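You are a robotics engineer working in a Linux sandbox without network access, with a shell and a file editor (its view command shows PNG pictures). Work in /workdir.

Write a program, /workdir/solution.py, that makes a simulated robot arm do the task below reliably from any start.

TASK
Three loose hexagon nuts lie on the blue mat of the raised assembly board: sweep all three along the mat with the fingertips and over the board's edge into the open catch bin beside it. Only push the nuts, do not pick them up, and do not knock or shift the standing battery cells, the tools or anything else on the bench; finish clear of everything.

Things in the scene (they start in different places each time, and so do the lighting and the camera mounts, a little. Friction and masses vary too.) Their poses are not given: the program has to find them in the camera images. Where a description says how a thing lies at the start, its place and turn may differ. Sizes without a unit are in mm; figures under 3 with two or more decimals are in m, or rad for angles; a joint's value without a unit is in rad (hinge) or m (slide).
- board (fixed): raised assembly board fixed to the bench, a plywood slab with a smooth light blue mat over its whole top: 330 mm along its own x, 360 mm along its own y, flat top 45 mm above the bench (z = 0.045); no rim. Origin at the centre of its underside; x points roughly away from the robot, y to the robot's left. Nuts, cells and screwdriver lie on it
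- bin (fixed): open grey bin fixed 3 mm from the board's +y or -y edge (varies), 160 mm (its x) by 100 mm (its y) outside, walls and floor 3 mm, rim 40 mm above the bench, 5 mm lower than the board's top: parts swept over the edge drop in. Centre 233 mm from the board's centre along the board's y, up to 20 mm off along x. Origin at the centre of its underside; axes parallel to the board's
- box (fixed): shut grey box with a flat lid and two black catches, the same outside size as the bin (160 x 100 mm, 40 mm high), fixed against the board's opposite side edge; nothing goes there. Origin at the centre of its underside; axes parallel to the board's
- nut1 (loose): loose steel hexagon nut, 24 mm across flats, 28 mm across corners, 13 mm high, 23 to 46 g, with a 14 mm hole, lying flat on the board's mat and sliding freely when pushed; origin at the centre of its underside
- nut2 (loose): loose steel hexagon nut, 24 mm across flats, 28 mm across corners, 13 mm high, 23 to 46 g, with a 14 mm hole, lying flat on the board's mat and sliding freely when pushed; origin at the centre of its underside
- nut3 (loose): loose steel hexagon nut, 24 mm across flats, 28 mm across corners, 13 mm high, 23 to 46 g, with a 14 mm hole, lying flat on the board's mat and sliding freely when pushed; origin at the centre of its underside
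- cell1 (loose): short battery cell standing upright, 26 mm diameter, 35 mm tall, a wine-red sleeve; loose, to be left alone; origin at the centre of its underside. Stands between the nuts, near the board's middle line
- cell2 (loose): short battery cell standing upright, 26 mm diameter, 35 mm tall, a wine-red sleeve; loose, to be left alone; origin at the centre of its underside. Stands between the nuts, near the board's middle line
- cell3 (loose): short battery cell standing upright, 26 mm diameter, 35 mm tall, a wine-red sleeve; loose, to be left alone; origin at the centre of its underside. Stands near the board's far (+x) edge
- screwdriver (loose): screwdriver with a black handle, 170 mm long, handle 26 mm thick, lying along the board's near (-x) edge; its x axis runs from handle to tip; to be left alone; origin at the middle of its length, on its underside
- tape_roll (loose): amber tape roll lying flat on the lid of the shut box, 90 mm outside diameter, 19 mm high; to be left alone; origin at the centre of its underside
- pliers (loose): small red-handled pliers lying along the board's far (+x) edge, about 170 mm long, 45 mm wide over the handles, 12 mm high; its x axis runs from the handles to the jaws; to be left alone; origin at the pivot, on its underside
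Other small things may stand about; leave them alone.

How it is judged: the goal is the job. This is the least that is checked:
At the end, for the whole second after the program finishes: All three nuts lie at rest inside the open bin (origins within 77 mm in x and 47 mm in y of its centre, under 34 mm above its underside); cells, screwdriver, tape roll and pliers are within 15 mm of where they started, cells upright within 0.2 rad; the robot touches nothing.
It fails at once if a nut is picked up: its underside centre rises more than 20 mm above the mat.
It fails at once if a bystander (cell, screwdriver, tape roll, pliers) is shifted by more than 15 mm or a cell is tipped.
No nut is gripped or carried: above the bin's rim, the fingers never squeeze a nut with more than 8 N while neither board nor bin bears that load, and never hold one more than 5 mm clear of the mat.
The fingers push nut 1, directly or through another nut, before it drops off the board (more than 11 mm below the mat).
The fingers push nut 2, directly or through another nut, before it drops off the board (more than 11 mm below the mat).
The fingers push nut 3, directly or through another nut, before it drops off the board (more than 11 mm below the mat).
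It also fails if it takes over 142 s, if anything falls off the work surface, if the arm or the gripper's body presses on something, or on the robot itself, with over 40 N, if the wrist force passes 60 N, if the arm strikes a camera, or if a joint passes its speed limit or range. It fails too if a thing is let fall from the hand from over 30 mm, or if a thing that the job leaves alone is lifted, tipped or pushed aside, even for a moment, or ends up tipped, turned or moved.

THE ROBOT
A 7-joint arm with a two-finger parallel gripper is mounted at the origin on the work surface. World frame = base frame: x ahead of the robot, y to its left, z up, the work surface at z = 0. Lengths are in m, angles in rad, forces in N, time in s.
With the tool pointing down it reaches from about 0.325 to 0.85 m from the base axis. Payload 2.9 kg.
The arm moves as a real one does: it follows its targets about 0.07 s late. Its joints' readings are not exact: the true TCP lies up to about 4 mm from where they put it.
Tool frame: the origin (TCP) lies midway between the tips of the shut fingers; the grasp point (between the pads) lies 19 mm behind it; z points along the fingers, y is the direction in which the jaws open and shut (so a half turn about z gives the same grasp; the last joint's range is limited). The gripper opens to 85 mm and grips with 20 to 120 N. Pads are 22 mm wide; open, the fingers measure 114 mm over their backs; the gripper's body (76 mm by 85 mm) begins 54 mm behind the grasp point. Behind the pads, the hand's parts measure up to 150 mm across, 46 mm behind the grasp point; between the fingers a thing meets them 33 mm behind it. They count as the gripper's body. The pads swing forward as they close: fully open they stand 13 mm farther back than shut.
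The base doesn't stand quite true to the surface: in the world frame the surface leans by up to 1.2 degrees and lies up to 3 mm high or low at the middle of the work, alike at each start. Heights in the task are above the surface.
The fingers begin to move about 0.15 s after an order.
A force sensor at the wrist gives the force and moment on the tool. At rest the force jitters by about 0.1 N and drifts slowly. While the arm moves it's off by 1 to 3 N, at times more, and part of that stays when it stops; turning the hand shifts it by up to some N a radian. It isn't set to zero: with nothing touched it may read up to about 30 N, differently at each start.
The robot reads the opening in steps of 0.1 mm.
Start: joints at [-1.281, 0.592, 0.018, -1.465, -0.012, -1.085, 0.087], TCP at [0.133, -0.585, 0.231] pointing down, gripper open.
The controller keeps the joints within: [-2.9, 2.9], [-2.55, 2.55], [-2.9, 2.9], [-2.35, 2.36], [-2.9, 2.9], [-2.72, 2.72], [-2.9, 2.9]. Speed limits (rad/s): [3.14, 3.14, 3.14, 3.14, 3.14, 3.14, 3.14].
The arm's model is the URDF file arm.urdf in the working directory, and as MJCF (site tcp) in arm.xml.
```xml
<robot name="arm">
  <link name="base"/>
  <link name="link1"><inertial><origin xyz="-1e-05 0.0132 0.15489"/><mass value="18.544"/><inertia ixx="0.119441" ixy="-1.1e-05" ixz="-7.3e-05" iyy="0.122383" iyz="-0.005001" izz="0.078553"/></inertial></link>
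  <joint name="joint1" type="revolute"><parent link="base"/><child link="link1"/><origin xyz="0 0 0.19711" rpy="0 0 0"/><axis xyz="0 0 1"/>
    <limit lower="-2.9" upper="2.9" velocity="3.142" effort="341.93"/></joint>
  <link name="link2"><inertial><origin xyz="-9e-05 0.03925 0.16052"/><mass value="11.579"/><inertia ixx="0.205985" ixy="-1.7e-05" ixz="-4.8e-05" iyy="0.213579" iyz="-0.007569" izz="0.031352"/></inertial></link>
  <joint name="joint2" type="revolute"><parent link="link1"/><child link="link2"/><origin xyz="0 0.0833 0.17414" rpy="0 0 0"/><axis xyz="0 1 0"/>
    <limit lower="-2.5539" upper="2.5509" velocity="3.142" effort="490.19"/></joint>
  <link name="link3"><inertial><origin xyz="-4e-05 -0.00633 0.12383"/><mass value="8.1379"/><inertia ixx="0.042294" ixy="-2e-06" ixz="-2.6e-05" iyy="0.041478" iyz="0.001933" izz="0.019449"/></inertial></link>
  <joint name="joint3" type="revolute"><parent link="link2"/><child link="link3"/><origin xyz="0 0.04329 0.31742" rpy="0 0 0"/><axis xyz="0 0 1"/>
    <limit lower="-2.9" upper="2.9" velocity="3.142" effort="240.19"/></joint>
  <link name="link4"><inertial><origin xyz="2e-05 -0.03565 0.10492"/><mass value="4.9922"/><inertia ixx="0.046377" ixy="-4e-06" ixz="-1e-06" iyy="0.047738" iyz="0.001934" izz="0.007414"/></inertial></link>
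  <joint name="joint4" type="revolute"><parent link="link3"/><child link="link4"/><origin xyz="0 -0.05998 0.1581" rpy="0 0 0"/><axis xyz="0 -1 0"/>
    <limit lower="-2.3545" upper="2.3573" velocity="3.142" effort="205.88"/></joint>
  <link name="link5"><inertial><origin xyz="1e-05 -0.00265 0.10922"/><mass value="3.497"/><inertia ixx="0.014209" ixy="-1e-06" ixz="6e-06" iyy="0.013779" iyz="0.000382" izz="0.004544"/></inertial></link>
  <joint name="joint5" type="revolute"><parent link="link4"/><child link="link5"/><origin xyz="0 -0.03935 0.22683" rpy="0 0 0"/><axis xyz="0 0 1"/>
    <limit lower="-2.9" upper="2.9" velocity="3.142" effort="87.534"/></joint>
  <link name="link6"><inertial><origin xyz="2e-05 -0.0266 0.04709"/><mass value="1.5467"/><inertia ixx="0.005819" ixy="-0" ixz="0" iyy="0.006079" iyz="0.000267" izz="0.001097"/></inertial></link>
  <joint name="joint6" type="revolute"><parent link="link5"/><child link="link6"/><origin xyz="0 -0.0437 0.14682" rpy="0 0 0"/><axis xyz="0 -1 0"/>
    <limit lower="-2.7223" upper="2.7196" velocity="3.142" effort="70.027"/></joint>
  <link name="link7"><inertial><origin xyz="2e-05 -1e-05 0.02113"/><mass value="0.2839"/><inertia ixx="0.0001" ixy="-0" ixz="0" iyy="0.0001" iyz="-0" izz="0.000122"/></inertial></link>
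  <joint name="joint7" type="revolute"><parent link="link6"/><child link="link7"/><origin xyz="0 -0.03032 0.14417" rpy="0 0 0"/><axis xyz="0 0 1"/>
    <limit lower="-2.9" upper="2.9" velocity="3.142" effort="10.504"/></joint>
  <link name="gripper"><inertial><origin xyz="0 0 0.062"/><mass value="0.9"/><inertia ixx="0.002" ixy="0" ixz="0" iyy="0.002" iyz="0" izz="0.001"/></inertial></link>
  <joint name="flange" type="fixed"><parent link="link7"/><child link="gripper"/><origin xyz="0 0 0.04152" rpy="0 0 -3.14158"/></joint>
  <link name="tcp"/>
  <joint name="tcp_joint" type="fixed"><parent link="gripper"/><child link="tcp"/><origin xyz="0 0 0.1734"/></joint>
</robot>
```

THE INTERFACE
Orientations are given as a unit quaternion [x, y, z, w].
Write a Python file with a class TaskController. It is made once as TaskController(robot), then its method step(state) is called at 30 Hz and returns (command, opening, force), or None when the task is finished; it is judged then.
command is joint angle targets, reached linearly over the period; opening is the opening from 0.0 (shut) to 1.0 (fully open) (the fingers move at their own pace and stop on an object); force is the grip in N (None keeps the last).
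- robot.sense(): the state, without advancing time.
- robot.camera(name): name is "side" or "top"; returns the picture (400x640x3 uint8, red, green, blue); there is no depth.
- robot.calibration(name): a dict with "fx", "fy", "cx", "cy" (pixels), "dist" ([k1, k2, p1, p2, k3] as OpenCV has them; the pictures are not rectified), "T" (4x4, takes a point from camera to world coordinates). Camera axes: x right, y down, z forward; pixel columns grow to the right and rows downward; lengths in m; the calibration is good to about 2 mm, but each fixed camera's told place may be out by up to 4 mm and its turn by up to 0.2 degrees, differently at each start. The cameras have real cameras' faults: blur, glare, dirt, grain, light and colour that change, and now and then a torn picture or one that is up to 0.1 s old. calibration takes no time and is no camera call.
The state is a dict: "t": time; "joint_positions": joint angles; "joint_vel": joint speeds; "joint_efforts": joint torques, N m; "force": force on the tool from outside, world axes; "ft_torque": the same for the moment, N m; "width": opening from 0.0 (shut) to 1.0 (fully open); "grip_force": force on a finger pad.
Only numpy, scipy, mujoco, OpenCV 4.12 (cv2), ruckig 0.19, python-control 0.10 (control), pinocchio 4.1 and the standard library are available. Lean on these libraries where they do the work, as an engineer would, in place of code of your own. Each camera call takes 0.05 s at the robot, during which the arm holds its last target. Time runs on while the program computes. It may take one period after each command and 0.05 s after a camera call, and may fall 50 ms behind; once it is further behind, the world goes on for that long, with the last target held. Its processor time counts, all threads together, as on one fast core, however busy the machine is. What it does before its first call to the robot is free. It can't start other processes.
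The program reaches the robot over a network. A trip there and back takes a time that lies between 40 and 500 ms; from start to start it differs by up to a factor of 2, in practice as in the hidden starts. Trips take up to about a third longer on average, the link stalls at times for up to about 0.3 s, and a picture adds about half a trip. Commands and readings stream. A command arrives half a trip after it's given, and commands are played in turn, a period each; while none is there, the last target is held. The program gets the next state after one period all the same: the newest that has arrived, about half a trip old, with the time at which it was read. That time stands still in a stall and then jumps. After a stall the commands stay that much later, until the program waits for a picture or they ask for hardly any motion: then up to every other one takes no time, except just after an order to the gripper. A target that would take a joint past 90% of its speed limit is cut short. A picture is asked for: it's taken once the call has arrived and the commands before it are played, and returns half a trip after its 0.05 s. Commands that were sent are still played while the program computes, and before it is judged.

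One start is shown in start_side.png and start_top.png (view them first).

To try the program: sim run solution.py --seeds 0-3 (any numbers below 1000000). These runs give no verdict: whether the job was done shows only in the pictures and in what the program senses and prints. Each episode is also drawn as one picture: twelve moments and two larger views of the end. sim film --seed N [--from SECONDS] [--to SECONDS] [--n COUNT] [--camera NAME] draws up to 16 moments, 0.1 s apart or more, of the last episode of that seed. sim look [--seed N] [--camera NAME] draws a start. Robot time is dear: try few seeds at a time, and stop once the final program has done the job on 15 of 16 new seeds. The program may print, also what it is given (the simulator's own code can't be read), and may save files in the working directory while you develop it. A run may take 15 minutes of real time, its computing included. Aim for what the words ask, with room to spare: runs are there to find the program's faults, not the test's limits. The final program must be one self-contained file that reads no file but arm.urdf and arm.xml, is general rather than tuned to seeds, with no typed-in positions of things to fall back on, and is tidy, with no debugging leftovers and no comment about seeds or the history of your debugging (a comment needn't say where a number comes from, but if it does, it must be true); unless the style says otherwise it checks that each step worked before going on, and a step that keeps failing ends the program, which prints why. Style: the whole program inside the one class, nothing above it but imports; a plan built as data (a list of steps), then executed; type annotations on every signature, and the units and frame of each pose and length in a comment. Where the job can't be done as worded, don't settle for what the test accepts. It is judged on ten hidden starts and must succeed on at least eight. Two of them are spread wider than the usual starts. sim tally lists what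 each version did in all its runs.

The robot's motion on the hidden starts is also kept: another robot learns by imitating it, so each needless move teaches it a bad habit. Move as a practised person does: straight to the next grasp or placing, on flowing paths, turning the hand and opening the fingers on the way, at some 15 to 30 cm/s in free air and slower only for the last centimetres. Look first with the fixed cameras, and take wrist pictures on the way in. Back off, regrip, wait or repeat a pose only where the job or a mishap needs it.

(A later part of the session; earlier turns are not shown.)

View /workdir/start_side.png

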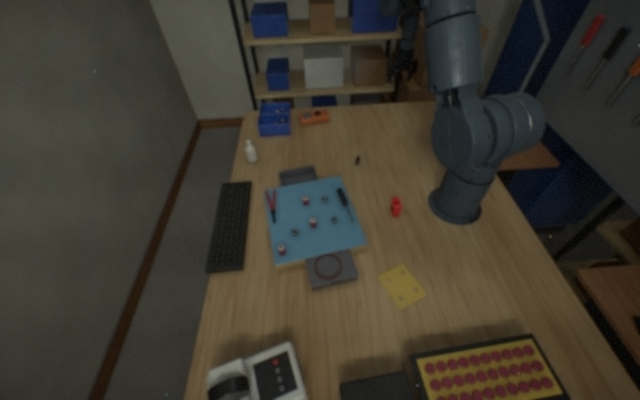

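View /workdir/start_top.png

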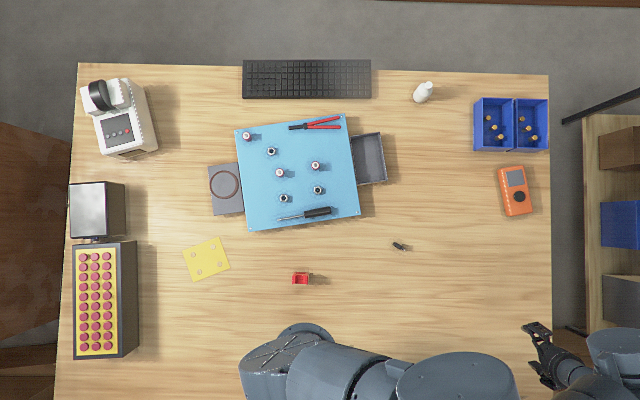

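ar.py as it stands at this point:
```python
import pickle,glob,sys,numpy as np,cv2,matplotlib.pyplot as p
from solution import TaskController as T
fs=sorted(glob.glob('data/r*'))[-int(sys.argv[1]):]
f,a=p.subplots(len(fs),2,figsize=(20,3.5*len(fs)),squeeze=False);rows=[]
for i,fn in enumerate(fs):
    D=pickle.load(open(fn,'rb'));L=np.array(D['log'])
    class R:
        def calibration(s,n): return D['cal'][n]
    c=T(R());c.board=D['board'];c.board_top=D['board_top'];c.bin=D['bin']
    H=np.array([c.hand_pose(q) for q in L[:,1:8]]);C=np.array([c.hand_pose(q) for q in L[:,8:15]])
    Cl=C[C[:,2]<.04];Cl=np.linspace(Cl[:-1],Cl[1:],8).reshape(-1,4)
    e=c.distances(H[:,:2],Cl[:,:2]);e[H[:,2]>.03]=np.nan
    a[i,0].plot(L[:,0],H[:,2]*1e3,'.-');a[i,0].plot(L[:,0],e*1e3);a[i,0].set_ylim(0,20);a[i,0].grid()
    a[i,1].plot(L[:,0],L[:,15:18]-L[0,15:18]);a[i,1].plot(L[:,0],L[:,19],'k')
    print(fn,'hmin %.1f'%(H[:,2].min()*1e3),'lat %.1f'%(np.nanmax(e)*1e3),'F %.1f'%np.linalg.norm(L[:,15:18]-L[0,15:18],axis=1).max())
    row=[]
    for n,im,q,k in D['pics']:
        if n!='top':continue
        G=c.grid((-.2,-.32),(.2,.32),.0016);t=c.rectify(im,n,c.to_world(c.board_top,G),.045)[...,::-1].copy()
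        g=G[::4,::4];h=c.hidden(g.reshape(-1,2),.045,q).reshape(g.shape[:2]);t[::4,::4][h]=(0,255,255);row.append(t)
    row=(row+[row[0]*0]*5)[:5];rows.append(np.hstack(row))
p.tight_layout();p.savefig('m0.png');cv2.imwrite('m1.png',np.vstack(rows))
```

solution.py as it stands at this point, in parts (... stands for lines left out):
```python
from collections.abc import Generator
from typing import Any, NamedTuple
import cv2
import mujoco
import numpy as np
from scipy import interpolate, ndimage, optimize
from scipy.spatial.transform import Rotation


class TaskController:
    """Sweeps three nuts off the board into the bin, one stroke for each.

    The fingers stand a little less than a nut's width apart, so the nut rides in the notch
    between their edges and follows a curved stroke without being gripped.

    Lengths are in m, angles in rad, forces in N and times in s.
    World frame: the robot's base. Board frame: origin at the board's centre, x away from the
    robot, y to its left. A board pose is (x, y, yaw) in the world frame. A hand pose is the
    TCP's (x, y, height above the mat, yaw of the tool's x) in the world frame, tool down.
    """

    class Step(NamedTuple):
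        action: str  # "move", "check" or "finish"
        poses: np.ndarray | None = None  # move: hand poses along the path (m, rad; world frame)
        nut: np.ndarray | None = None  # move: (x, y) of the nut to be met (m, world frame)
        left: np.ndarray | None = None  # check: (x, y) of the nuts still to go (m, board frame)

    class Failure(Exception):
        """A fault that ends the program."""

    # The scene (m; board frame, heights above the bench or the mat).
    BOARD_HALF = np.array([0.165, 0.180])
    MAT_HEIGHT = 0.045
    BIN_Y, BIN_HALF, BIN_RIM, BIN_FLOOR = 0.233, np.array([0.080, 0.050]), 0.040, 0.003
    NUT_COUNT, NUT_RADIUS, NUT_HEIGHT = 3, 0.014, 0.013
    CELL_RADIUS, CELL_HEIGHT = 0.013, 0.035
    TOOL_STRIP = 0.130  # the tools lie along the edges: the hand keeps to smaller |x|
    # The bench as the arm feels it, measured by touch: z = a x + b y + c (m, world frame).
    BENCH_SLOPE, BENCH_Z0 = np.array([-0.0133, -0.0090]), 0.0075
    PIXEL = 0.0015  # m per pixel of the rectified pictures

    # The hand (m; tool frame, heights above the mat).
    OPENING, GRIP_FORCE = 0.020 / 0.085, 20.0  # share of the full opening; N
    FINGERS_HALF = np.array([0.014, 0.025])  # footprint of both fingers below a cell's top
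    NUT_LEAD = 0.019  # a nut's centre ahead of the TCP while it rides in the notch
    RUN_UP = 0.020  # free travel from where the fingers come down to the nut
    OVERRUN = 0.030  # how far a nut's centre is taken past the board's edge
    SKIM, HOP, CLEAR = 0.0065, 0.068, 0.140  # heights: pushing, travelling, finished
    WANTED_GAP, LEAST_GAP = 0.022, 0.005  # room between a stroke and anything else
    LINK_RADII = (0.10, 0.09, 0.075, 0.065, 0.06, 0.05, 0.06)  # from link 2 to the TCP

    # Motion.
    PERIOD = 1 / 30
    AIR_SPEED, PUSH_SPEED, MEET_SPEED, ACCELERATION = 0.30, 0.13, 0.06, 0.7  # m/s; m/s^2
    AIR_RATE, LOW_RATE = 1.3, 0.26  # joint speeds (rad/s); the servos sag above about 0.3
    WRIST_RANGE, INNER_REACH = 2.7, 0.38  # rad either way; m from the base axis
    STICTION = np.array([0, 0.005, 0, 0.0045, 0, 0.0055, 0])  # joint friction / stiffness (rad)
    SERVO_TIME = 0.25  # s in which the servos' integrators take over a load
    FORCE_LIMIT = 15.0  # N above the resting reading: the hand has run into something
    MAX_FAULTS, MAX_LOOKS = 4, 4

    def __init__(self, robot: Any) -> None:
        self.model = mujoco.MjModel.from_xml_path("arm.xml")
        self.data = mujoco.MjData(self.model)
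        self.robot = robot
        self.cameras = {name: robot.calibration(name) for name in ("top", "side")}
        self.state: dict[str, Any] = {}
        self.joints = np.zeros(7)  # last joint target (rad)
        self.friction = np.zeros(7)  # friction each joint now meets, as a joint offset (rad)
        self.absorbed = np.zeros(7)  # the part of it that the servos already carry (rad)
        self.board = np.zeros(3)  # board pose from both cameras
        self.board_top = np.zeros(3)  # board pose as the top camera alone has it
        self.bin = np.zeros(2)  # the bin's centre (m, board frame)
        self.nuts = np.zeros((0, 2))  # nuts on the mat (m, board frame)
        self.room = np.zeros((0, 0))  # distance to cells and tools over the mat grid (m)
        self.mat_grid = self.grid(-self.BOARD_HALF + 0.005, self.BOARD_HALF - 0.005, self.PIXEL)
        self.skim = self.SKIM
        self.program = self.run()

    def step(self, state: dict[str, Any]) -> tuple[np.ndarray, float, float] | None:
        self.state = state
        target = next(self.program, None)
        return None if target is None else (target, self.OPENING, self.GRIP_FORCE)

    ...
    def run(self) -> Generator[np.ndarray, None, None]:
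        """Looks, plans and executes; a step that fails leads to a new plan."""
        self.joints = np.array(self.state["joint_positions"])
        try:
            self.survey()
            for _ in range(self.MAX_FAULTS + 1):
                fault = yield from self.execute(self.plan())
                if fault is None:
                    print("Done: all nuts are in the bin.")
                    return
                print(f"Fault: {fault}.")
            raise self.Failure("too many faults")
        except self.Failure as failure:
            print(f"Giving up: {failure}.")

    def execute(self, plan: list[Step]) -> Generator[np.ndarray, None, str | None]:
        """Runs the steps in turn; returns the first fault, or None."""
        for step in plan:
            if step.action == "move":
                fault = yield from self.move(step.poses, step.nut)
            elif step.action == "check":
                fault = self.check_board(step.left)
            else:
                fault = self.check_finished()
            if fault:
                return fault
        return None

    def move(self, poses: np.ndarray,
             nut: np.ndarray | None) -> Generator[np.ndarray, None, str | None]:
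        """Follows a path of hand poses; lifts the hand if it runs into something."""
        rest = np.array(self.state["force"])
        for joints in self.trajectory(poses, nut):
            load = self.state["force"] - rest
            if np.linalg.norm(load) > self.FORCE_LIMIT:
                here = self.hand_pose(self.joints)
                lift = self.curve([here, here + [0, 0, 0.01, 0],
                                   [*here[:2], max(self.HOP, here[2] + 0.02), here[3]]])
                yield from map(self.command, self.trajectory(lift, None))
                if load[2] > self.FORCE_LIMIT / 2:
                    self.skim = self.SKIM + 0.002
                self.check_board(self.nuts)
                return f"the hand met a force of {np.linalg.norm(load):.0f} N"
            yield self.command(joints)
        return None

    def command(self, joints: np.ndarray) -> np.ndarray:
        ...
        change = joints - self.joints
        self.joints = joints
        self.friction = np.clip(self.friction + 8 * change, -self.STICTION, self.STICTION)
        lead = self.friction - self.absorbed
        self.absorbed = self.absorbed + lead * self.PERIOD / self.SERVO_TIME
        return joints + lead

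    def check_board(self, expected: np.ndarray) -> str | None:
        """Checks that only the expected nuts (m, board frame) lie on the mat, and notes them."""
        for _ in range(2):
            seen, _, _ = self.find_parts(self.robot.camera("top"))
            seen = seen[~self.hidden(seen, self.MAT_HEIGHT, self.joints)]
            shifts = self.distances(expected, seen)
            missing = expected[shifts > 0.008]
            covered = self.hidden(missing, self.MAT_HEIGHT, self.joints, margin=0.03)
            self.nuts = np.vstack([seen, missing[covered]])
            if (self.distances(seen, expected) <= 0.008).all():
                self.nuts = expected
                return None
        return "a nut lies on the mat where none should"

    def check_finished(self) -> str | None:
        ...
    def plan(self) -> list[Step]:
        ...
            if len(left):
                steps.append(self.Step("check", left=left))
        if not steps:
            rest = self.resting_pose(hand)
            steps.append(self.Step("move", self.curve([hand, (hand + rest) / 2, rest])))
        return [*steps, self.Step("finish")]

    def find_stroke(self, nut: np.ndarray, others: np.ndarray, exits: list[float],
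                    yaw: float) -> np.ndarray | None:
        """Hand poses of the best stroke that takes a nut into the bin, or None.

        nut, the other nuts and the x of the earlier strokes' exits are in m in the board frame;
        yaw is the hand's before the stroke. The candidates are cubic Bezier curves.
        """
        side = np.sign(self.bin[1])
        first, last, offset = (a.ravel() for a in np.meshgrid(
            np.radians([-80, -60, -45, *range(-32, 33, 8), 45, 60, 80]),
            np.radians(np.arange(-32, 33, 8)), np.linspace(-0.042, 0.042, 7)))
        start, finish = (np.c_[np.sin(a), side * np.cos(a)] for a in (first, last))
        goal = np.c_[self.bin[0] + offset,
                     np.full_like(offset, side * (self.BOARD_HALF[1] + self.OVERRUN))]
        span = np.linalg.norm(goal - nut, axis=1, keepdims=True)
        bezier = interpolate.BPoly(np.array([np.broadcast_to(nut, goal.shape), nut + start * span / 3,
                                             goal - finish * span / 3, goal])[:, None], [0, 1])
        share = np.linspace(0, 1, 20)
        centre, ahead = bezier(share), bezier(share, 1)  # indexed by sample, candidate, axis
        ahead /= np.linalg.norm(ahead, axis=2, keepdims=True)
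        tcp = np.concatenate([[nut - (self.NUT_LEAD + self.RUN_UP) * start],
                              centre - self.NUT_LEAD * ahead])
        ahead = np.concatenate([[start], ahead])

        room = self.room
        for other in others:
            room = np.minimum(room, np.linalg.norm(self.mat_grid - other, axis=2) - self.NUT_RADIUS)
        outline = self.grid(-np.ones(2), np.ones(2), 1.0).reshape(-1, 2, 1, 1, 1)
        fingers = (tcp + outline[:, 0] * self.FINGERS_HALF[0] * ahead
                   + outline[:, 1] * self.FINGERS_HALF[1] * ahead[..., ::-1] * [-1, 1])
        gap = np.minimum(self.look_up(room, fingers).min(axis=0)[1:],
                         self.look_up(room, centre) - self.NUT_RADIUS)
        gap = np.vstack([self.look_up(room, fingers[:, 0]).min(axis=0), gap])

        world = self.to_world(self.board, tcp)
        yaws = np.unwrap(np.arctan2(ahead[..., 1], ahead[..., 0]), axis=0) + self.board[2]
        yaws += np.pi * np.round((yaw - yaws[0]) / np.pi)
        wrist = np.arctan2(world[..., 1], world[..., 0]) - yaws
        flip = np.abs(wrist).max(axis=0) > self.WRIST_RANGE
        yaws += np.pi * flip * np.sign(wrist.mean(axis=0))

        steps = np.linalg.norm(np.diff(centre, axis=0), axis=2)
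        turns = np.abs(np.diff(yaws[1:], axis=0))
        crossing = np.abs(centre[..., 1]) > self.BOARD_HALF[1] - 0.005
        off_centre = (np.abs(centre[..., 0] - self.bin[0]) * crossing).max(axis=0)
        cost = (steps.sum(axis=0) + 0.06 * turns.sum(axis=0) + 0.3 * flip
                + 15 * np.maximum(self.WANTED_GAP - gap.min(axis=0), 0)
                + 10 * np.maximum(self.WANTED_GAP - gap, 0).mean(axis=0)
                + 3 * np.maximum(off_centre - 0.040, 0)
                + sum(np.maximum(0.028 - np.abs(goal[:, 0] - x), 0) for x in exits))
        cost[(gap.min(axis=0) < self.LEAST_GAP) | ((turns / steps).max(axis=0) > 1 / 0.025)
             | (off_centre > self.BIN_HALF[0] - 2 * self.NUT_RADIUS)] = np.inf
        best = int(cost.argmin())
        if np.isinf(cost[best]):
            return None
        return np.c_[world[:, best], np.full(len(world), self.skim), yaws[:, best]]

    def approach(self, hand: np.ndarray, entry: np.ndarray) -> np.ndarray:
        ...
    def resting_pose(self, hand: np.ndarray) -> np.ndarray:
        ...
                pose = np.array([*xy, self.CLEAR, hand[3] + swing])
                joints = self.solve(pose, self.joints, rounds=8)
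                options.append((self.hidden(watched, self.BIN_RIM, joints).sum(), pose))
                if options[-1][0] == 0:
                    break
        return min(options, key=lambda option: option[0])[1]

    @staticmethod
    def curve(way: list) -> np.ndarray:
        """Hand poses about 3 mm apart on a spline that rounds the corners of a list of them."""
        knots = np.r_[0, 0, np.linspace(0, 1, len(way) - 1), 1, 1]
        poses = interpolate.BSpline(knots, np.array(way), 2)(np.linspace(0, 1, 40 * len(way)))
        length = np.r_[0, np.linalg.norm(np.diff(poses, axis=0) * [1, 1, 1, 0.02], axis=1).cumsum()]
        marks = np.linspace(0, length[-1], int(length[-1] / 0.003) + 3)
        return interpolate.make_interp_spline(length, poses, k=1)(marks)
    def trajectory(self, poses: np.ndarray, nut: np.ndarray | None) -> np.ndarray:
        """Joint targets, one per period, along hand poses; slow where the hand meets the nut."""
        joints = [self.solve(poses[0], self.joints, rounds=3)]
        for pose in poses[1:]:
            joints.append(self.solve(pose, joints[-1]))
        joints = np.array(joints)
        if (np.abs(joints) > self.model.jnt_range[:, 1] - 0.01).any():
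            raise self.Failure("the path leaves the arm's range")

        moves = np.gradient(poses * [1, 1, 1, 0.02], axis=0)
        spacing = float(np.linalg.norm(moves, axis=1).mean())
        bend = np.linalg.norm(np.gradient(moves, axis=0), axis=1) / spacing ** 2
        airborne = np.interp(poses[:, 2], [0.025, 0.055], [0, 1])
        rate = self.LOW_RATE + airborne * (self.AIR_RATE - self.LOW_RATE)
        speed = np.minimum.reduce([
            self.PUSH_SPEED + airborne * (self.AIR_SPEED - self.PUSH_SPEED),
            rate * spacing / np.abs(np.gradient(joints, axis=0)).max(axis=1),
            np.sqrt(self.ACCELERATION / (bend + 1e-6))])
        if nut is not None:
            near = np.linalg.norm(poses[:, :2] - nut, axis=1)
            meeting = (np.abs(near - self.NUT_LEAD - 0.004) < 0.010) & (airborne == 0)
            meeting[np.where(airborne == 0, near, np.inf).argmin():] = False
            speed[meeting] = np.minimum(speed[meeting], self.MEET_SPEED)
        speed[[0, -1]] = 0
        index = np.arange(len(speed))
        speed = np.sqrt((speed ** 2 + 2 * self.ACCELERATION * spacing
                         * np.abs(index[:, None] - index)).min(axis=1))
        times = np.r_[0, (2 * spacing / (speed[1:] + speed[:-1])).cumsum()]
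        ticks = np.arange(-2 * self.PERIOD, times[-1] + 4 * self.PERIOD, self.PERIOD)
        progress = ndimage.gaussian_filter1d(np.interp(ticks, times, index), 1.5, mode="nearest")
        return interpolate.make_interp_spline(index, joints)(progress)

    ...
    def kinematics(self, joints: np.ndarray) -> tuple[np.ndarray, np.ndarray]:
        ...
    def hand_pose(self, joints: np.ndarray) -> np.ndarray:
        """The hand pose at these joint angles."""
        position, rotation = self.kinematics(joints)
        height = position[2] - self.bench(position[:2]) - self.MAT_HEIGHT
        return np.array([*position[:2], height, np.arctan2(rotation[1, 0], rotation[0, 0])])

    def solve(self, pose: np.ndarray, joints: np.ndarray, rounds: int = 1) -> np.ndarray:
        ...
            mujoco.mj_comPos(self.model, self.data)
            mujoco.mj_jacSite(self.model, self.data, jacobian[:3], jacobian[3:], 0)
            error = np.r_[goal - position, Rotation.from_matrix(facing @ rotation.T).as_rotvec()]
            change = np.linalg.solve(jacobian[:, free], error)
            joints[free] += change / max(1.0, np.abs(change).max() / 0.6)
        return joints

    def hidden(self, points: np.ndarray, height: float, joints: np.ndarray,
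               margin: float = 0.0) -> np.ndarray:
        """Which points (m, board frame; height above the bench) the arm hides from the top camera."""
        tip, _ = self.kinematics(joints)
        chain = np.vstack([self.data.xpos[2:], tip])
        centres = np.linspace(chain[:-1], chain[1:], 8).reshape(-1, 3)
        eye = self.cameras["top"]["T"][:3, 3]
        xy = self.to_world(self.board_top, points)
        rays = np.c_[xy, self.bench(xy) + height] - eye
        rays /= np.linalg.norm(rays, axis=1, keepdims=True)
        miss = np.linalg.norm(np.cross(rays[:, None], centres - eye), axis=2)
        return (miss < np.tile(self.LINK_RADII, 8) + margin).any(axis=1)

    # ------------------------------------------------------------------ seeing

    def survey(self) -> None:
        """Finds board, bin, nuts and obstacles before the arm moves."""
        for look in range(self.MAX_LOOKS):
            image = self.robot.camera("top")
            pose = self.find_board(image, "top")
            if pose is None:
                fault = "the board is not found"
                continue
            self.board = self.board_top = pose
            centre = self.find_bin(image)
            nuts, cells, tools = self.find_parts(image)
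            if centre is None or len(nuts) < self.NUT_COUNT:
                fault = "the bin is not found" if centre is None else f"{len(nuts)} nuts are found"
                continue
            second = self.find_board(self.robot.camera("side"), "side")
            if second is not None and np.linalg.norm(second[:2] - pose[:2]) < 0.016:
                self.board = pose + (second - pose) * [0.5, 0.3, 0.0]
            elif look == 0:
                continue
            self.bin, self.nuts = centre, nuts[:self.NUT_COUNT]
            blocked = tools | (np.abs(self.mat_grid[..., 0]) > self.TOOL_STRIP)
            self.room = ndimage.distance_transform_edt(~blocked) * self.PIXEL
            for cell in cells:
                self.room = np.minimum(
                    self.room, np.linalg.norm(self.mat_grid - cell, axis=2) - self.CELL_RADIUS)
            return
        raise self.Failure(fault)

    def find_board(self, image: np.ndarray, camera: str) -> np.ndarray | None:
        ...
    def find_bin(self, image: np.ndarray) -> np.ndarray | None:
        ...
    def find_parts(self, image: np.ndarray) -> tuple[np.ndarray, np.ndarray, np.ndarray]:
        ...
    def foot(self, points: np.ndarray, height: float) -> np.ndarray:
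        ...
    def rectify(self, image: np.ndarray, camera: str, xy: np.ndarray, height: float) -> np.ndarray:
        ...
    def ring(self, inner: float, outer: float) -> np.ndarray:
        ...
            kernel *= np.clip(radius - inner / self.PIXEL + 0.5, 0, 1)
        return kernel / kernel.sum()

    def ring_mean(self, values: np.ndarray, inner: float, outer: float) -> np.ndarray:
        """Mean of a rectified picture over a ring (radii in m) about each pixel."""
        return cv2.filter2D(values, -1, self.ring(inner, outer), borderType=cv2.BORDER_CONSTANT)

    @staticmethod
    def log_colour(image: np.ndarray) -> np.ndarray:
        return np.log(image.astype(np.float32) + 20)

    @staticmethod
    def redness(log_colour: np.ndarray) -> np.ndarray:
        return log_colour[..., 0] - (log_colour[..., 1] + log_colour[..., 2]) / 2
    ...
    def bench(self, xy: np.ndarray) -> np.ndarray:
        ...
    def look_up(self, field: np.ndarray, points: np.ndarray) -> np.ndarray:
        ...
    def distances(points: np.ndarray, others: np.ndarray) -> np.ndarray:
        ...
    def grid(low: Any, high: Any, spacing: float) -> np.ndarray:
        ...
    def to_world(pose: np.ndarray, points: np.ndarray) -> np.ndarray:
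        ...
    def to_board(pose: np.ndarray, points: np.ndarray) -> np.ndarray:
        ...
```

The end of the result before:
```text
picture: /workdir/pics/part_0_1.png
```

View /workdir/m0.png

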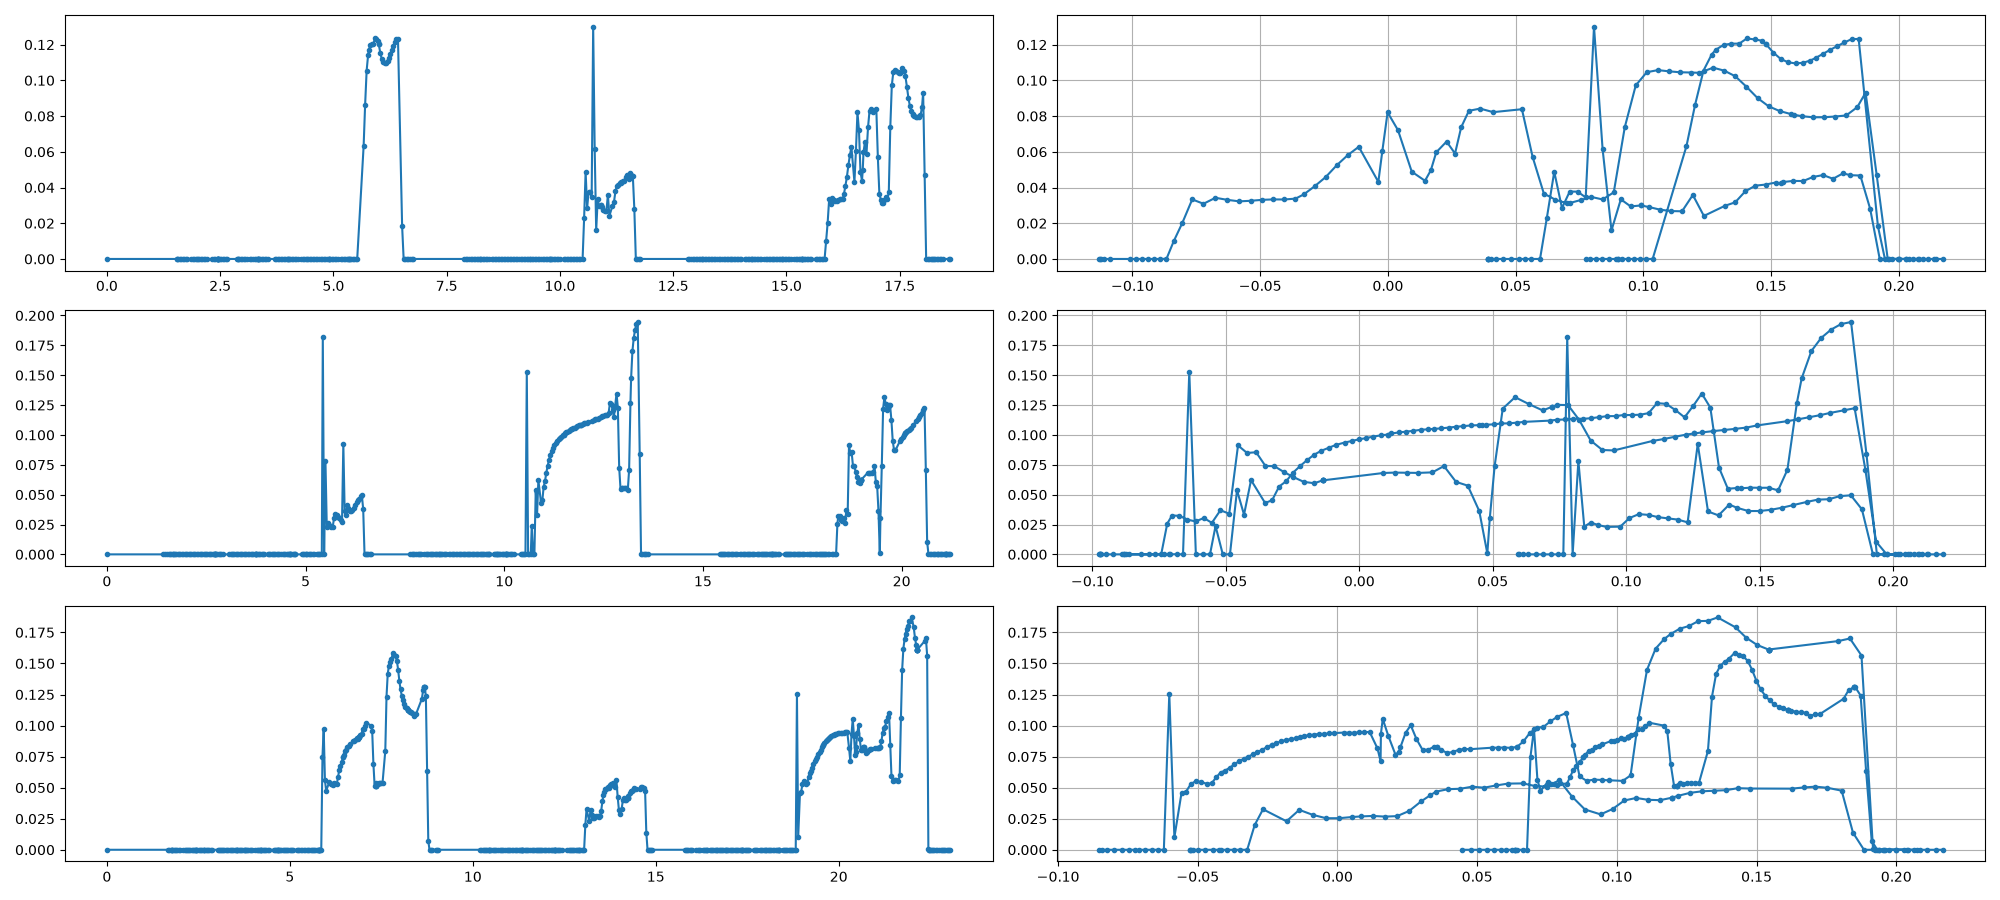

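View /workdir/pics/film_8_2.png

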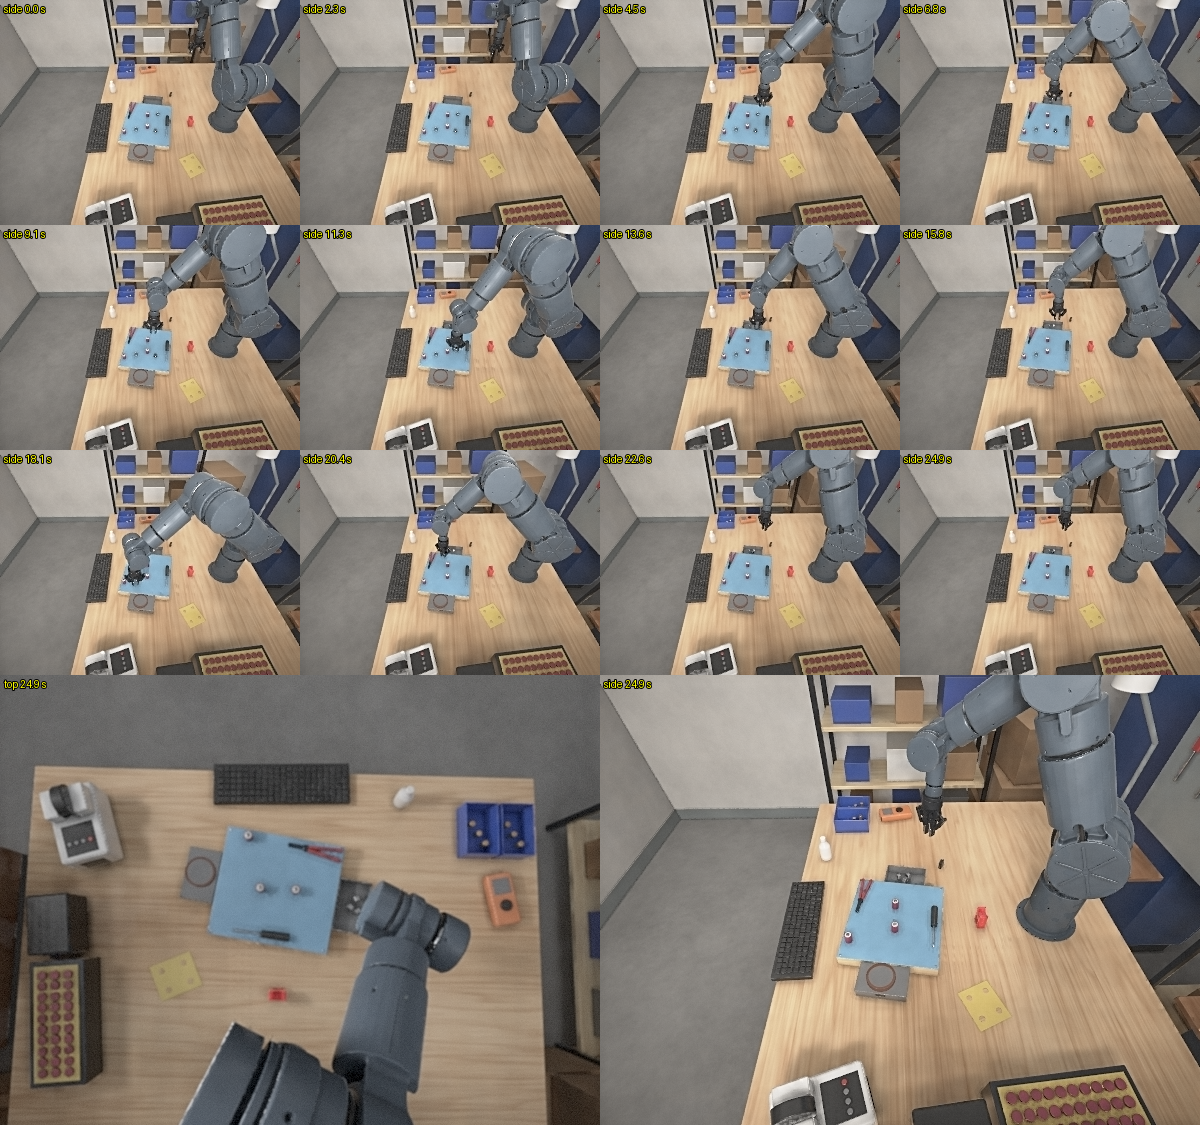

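```bash
cd /workdir; python - <<'E'
s=open('solution.py').read()
def rep(a,b):
    global s
    assert s.count(a)==1,a
    s=s.replace(a,b)
def between(a,b,new):
    global s
    i=s.index(a);j=s.index(b,i);s=s[:i]+new+s[j:]
rep("""follows a curved stroke without being gripped.
""","""follows a curved stroke without being gripped. Each stroke is
    confirmed by touch, and the bare mat by a picture at the end.
""")
between("        action: str","    class Failure",'''        action: str  # "move", "feel" (the nut went over the edge) or "look" (the mat is bare)
        poses: np.ndarray | None = None  # hand poses along a move (m, rad; world frame)
        nut: np.ndarray | None = None  # (x, y) of the nut that a move meets (m, world frame)

''')
rep("BIN_Y, BIN_HALF, BIN_RIM, BIN_FLOOR = 0.233, np.array([0.080, 0.050]), 0.040, 0.003","BIN_Y, BIN_HALF, BIN_RIM = 0.233, np.array([0.080, 0.050]), 0.040")
rep("0.0065, 0.068, 0.140","0.007, 0.068, 0.140")
rep("    LINK_RADII = (0.10, 0.09, 0.075, 0.065, 0.06, 0.05, 0.06)  # from link 2 to the TCP\n",
"""    LINK_RADII = (0.10, 0.09, 0.075, 0.06, 0.055, 0.05, 0.06)  # from link 2 to the TCP
    HOUSINGS = (("link4", 0.09, 0.095), ("link6", 0.07, 0.065))  # offset along its y; radius
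""")
rep("    MAX_FAULTS, MAX_LOOKS = 4, 4","    TOUCH = 0.005  # N on a pad: a nut is being pushed\n    MAX_PLANS, MAX_LOOKS = 9, 5")
rep("self.nuts = np.zeros((0, 2))  # nuts on the mat (m, board frame)","""self.nuts: np.ndarray | None = None  # nuts on the mat (m, board frame); None: unknown
        self.touches: list[tuple[np.ndarray, bool]] = []  # this move's joint readings, nut felt?""")
rep("""        self.state = state
""","""        self.state = state
        self.touches.append((state["joint_positions"], state["grip_force"] > self.TOUCH))
""")
between("            for _ in range(self.MAX_FAULTS","        except self.Failure",'''            for _ in range(self.MAX_PLANS):
                fault = yield from self.execute(self.plan())
                if fault is None:
                    print("Done: the nuts are swept off the mat.")
                    return
                print(f"Planning anew: {fault}.")
            raise self.Failure("the sweeping keeps failing")
''')
between("        for step in plan:","            if fault:",'''        self.nuts = None
        for step in plan:
            if step.action == "move":
                fault = yield from self.move(step.poses, step.nut)
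            elif step.action == "feel":
                fault = yield from self.feel()
            else:
                fault = self.look()
''')
rep('''        rest = np.array(self.state["force"])
''','''        rest, self.touches = np.array(self.state["force"]), []
''')
rep("                self.check_board(self.nuts)\n","")
between("    def check_board","    def find_stroke",'''    def feel(self) -> Generator[np.ndarray, None, str | None]:
        """Checks that the pads felt the nut up to the board's edge and lost it beyond."""
        for _ in range(round(2.0 / self.PERIOD)):  # the readings trail the commands
            hands = np.array([self.hand_pose(joints) for joints, _ in self.touches])
            felt = np.array([touch for _, touch in self.touches])
            beyond = (self.to_board(self.board, hands[:, :2])[:, 1] * np.sign(self.bin[1])
                      + self.NUT_LEAD - self.BOARD_HALF[1])  # the notch past the edge (m)
            if beyond[-1] > self.OVERRUN - 0.008 and not felt[-1]:
                if not felt.any():
                    return "the fingers missed the nut"
                lost = beyond[np.flatnonzero(felt)[-1] + 1]
                return None if lost > -0.005 else "the nut slipped from the notch"
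            yield self.command(self.joints)
        return "the stroke did not end freely"

    def look(self) -> str | None:
        """Checks that no nut lies on the mat; notes those that two pictures agree on."""
        nuts = None
        for _ in range(2):
            seen, cells, _ = self.find_parts(self.robot.camera("top"))
            seen = seen[~self.hidden(seen, self.joints)]
            nuts = seen if nuts is None else seen[self.distances(seen, nuts) < 0.015]
            if not len(nuts):
                return None
        self.nuts = nuts[:self.NUT_COUNT]
        self.room = self.keep_off(cells[~self.hidden(cells, self.joints)], self.CELL_RADIUS)
        return f"{len(self.nuts)} nut(s) still on the mat"

    # ------------------------------------------------------------------ planning

    def plan(self) -> list[Step]:
        """A stroke for each known nut, nearest the bin first, then a look from clear of the board."""
        hand = self.hand_pose(self.joints)
        if self.nuts is None:
            way = self.crossing(hand, self.resting_pose(hand))
            return [self.Step("move", self.curve(way)), self.Step("look")]
        steps, exits = [], []
        left = self.nuts[np.argsort(-self.nuts[:, 1] * self.bin[1])]
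        while len(left):
            for index, nut in enumerate(left):
                others = np.delete(left, index, axis=0)
                stroke = self.find_stroke(nut, others, exits, hand[3])
                if stroke is not None:
                    break
            else:
                raise self.Failure("no nut has a free way to the bin")
            left, end = others, stroke[-1]
            exits.append(self.to_board(self.board, end[:2])[0])
            ahead = (end - stroke[-2])[:2]
            past = end[:2] + 0.012 * ahead / np.linalg.norm(ahead)
            way = [*self.crossing(hand, np.array([*stroke[0, :2], self.HOP, stroke[0, 3]])),
                   *stroke, [*past, self.HOP / 2, end[3]]]
            hand = np.array([*(end[:2] if len(left) else past), self.HOP, end[3]])
            way.append(hand if len(left) else self.resting_pose(hand))
            steps += [self.Step("move", self.curve(way), self.to_world(self.board, nut)),
                      self.Step("feel")]
        return [*steps, self.Step("look")]

''')
rep('''        room = self.room
        for other in others:
            room = np.minimum(room, np.linalg.norm(self.mat_grid - other, axis=2) - self.NUT_RADIUS)
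''','''        room = self.keep_off(others, self.NUT_RADIUS)
''')
rep('''        gap = np.minimum(self.look_up(room, fingers).min(axis=0)[1:],
                         self.look_up(room, centre) - self.NUT_RADIUS)
        gap = np.vstack([self.look_up(room, fingers[:, 0]).min(axis=0), gap])
''','''        gap = self.look_up(room, fingers).min(axis=0)
        gap[1:] = np.minimum(gap[1:], self.look_up(room, centre) - self.NUT_RADIUS)
''')
rep("sum(np.maximum(0.028 - np.abs(goal[:, 0] - x), 0) for x in exits))","2 * sum(np.maximum(0.030 - np.abs(goal[:, 0] - x), 0) for x in exits))")
rep("""        crossing = np.abs(centre[..., 1]) > self.BOARD_HALF[1] - 0.005
        off_centre = (np.abs(centre[..., 0] - self.bin[0]) * crossing).max(axis=0)""","""        at_edge = np.abs(centre[..., 1]) > self.BOARD_HALF[1] - 0.005
        off_centre = (np.abs(centre[..., 0] - self.bin[0]) * at_edge).max(axis=0)""")
between("        return np.c_[world[:, best]","    @staticmethod\n    def curve",'''        heights = np.full(len(world), self.skim)
        heights[0] += 0.002  # the arm overshoots a little as it comes down
        return np.c_[world[:, best], heights, yaws[:, best]]

    def keep_off(self, parts: np.ndarray, radius: float) -> np.ndarray:
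        """The room over the mat grid (m) with round parts (m, board frame) standing in it too."""
        distance = self.distances(self.mat_grid.reshape(-1, 2), parts).reshape(self.room.shape)
        return np.minimum(self.room, distance - radius)

    def crossing(self, start: np.ndarray, goal: np.ndarray) -> np.ndarray:
        """Hand poses straight from start to goal, but wide of the robot's base."""
        count = max(3, int(np.linalg.norm(goal[:2] - start[:2]) / 0.07) + 2)
        way = np.linspace(start, goal, count)
        reach = np.linalg.norm(way[:, :2], axis=1, keepdims=True)
        way[:, :2] *= np.maximum(1, min(self.INNER_REACH, reach[0, 0], reach[-1, 0]) / reach)
        return way

    def resting_pose(self, hand: np.ndarray) -> np.ndarray:
        """The raised hand pose nearest to hand that leaves the top camera a view of mat and bin."""
        unit = self.grid((-1, -1), (1, 1), 0.25).reshape(-1, 2)
        watched = np.vstack([unit * [self.TOOL_STRIP, self.BOARD_HALF[1]],
                             self.bin + unit * self.BIN_HALF])
        shifts = self.grid((-0.16, 0.02), (0.04, 0.32), 0.04).reshape(-1, 2)
        places = self.to_world(self.board, self.bin) + shifts * [1, np.sign(self.bin[1])]
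        options = []
        for xy in places[np.argsort(np.linalg.norm(places - hand[:2], axis=1))]:
            if self.INNER_REACH < np.linalg.norm(xy) < self.OUTER_REACH:
                swing = np.arctan2(xy[1], xy[0]) - np.arctan2(hand[1], hand[0])
                pose = np.array([*xy, self.CLEAR, hand[3] + swing])
                joints = self.solve(pose, self.joints, rounds=8)
                options.append((self.hidden(watched, joints).sum(), pose))
                if options[-1][0] == 0:
                    break
        return min(options, key=lambda option: option[0])[1]

''')
rep("    WRIST_RANGE, INNER_REACH = 2.7, 0.38  # rad either way; m from the base axis","    WRIST_RANGE = 2.68  # rad either way between the hand's yaw and its bearing from the base\n    INNER_REACH, OUTER_REACH = 0.38, 0.78  # m from the base axis")
between("            near = np.linalg.norm(poses[:, :2] - nut","        speed[[0, -1]]",'''            low = poses[:, 2] < self.NUT_HEIGHT
            contact = (low & (np.linalg.norm(poses[:, :2] - nut, axis=1) < self.NUT_LEAD)).argmax()
            meeting = slice(low.argmax(), contact)
            speed[meeting] = np.minimum(speed[meeting], self.MEET_SPEED)
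''')
rep("slow where the hand meets the nut.","slow up to the nut (m, world frame).")
rep('''        return np.array([*position[:2], height, np.arctan2(rotation[1, 0], rotation[0, 0])])
''','''        yaw = np.arctan2(rotation[1, 0], rotation[0, 0])
        return np.array([*position[:2], height, np.unwrap([joints[0] - joints[6], yaw])[1]])
''')
between("    def hidden","    # ------------------------------------------------------------------ seeing",'''    def hidden(self, points: np.ndarray, joints: np.ndarray) -> np.ndarray:
        """Which points on the mat (m, board frame) the arm, as spheres, hides from the top camera."""
        tip, _ = self.kinematics(joints)
        chain = np.vstack([self.data.xpos[2:], tip])
        centres = list(np.linspace(chain[:-1], chain[1:], 8).reshape(-1, 3))
        radii = list(self.LINK_RADII * 8)
        for link, offset, radius in self.HOUSINGS:
            centres.append(self.data.body(link).xpos + offset * self.data.body(link).xmat[1::3])
            radii.append(radius)
        eye = self.cameras["top"]["T"][:3, 3]
        xy = self.to_world(self.board_top, points)
        rays = np.c_[xy, self.bench(xy) + self.MAT_HEIGHT] - eye
        rays /= np.linalg.norm(rays, axis=1, keepdims=True)
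        miss = np.linalg.norm(np.cross(rays[:, None], np.array(centres) - eye), axis=2)
        return (miss < radii).any(axis=1)

''')
between("            for cell in cells:\n                self.room","            return\n        raise","            self.room = self.keep_off(cells, self.CELL_RADIUS)\n")
open('solution.py','w').write(s)
E
sed -i 's/c.hidden(g.reshape(-1,2),.045,q)/c.hidden(g.reshape(-1,2),q)/' ar.py; python ar.py 3; cp m1.png m2.png
python - <<'E'
import pickle,glob,numpy as np
from solution import TaskController as T
for fn in sorted(glob.glob('data/r*')):
    D=pickle.load(open(fn,'rb'))
    class R:
        def calibration(s,n): return D['cal'][n]
    c=T(R());c.board_top=D['board_top']
    for n,im,q,k in D['pics']:
        if n=='top': a,b,_=c.find_parts(im);print(a.round(3).tolist(),c.hidden(a,q),len(b))
E
(for s in $(seq 100 219); do f=$(sim look --seed $s --camera top | awk '{print $2}'); mv $f looks/top$s.png; done); OMP_NUM_THREADS=1 python off.py 0 80 q;  OMP_NUM_THREADS=1 python off.py 100 220 q
```

View /workdir/m2.png

```text
data/r1799216381836859352.pkl hmin 3.7 lat 3.4 F 8.5
data/r1799216385665047118.pkl hmin 3.0 lat 4.1 F 7.8
data/r1799216389380544736.pkl hmin 3.5 lat 4.3 F 9.2
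[[-0.065, -0.098], [0.073, -0.057], [-0.059, 0.093]] [False False False] 3
[[-0.059, 0.093], [0.075, -0.057]] [False False] 3
[[-0.059, 0.093]] [False] 4
[] [] 3
[] [] 3
[[-0.063, -0.079], [0.069, 0.077], [-0.063, 0.07]] [False False False] 3
[[-0.063, 0.07], [0.068, 0.077]] [False False] 3
[[0.068, 0.077], [-0.05, -0.098]] [False  True] 3
[[0.068, 0.077]] [False] 3
[] [] 3
[] [] 3
[[-0.067, 0.065], [0.059, 0.034], [-0.079, -0.064]] [False False False] 3
[[-0.067, 0.065], [0.059, 0.034]] [False False] 3
[[-0.067, 0.065]] [False] 3
[] [] 3
[] [] 3
0 3 3 [7.4   4.6   7.167] [0.022 0.017 0.021] 2.29 [0.11  0.072 0.157]
4 3 3 [6.167 4.533 6.333] [0.02  0.024 0.015] 2.15 [0.117 0.082 0.163]
6 3 3 [7.467 6.267 5.333] [0.027 0.015 0.019] 2.69 [0.137 0.071 0.155]
7 3 3 [6.267 4.4   9.267] [0.03  0.022 0.022] 2.47 [0.083 0.064 0.119]
12 3 3 [8.033 5.3   5.867] [0.024 0.014 0.017] 2.28 [0.135 0.097 0.156]
13 3 3 [5.833 7.833 5.833] [0.024 0.022 0.022] 2.3 [0.108 0.081 0.2  ]
18 3 3 [5.367 3.6   7.567] [0.03  0.031 0.012] 2.71 [0.127 0.076 0.126]
23 3 3 [6.4   4.3   8.733] [0.026 0.03  0.022] 2.51 [0.126 0.099 0.116]
31 3 3 [7.6   4.467 7.367] [0.027 0.021 0.023] 1.89 [0.087 0.086 0.163]
32 3 3 [6.233 7.667 5.767] [0.024 0.024 0.019] 2.52 [0.079 0.06  0.117]
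41 3 3 [7.667 3.8   7.633] [0.022 0.027 0.024] 2.77 [0.109 0.061 0.154]
47 3 3 [5.467 4.333 7.667] [0.027 0.014 0.023] 2.26 [0.103 0.08  0.154]
54 3 3 [5.5   5.2   5.567] [0.014 0.022 0.027] 2.27 [0.115 0.076 0.141]
57 3 3 [6.767 4.133 7.833] [0.021 0.029 0.022] 2.77 [0.148 0.09  0.2  ]
59 3 3 [5.667 3.967 6.3  ] [0.015 0.024 0.022] 2.48 [0.158 0.094 0.19 ]
61 3 3 [5.667 4.567 8.   ] [0.013 0.016 0.022] 2.54 [0.108 0.063 0.144]
66 3 3 [6.933 4.133 8.4  ] [0.03  0.024 0.023] 2.68 [0.124 0.073 0.159]
71 3 3 [7.4   4.667 8.833] [0.026 0.022 0.021] 2.75 [0.122 0.065 0.163]
75 3 3 [5.7 6.  6.8] [0.021 0.019 0.014] 1.96 [0.113 0.079 0.139]
79 3 3 [5.567 7.967 5.533] [0.026 0.014 0.026] 2.12 [0.106 0.07  0.123]
100 3 3 [6.2   4.433 8.033] [0.029 0.024 0.024] 2.76 [0.12  0.075 0.16 ]
103 3 3 [7.6   3.567 9.467] [0.026 0.027 0.02 ] 2.18 [0.119 0.072 0.14 ]
105 3 3 [6.133 4.867 8.467] [0.022 0.025 0.024] 2.18 [0.118 0.084 0.147]
112 3 3 [5.567 6.2   5.533] [0.026 0.013 0.024] 2.64 [0.079 0.048 0.112]
113 3 3 [5.667 7.6   6.6  ] [0.026 0.021 0.023] 2.01 [0.103 0.055 0.154]
115 3 3 [5.9   5.067 9.333] [0.026 0.025 0.023] 2.38 [0.077 0.068 0.162]
118 3 3 [6.133 4.333 8.8  ] [0.029 0.026 0.023] 2.53 [0.121 0.102 0.148]
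123 3 3 [6.133 4.367 8.767] [0.022 0.021 0.021] 2.23 [0.155 0.093 0.233]
132 3 3 [6.2   4.8   8.267] [0.024 0.027 0.019] 2.54 [0.15  0.089 0.247]
138 3 3 [7.133 4.267 7.7  ] [0.019 0.027 0.023] 1.99 [0.16  0.107 0.23 ]
139 3 3 [4.9   3.833 5.5  ] [0.03  0.026 0.01 ] 1.92 [0.159 0.098 0.215]
142 3 3 [7.1   7.333 5.667] [0.026 0.022 0.023] 2.32 [0.118 0.076 0.184]
147 3 3 [5.667 5.033 6.9  ] [0.011 0.024 0.02 ] 2.23 [0.118 0.06  0.117]
148 3 3 [6.2   5.1   8.133] [0.026 0.023 0.021] 2.19 [0.109 0.093 0.2  ]
155 3 3 [5.933 3.867 5.667] [0.019 0.023 0.014] 2.29 [0.15  0.112 0.234]
160 3 3 [6.267 8.067 5.7  ] [0.026 0.022 0.024] 2.58 [0.158 0.088 0.248]
164 3 3 [4.833 4.067 7.367] [0.03  0.025 0.011] 2.01 [0.16  0.087 0.212]
171 3 3 [7.4   3.633 8.367] [0.026 0.027 0.024] 2.66 [0.124 0.085 0.14 ]
175 3 3 [5.233 4.167 5.233] [0.017 0.023 0.015] 2.34 [0.088 0.052 0.146]
183 3 3 [6.4   4.767 8.333] [0.018 0.023 0.023] 2.51 [0.105 0.06  0.123]
194 3 3 [5.4   4.3   7.467] [0.031 0.013 0.021] 2.58 [0.085 0.06  0.196]
198 3 3 [7.7   4.567 7.267] [0.027 0.022 0.021] 2.59 [0.088 0.048 0.131]
203 FAIL the board is not found
218 3 3 [5.633 3.6   8.367] [0.013 0.029 0.018] 2.07 [0.098 0.064 0.112]
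```

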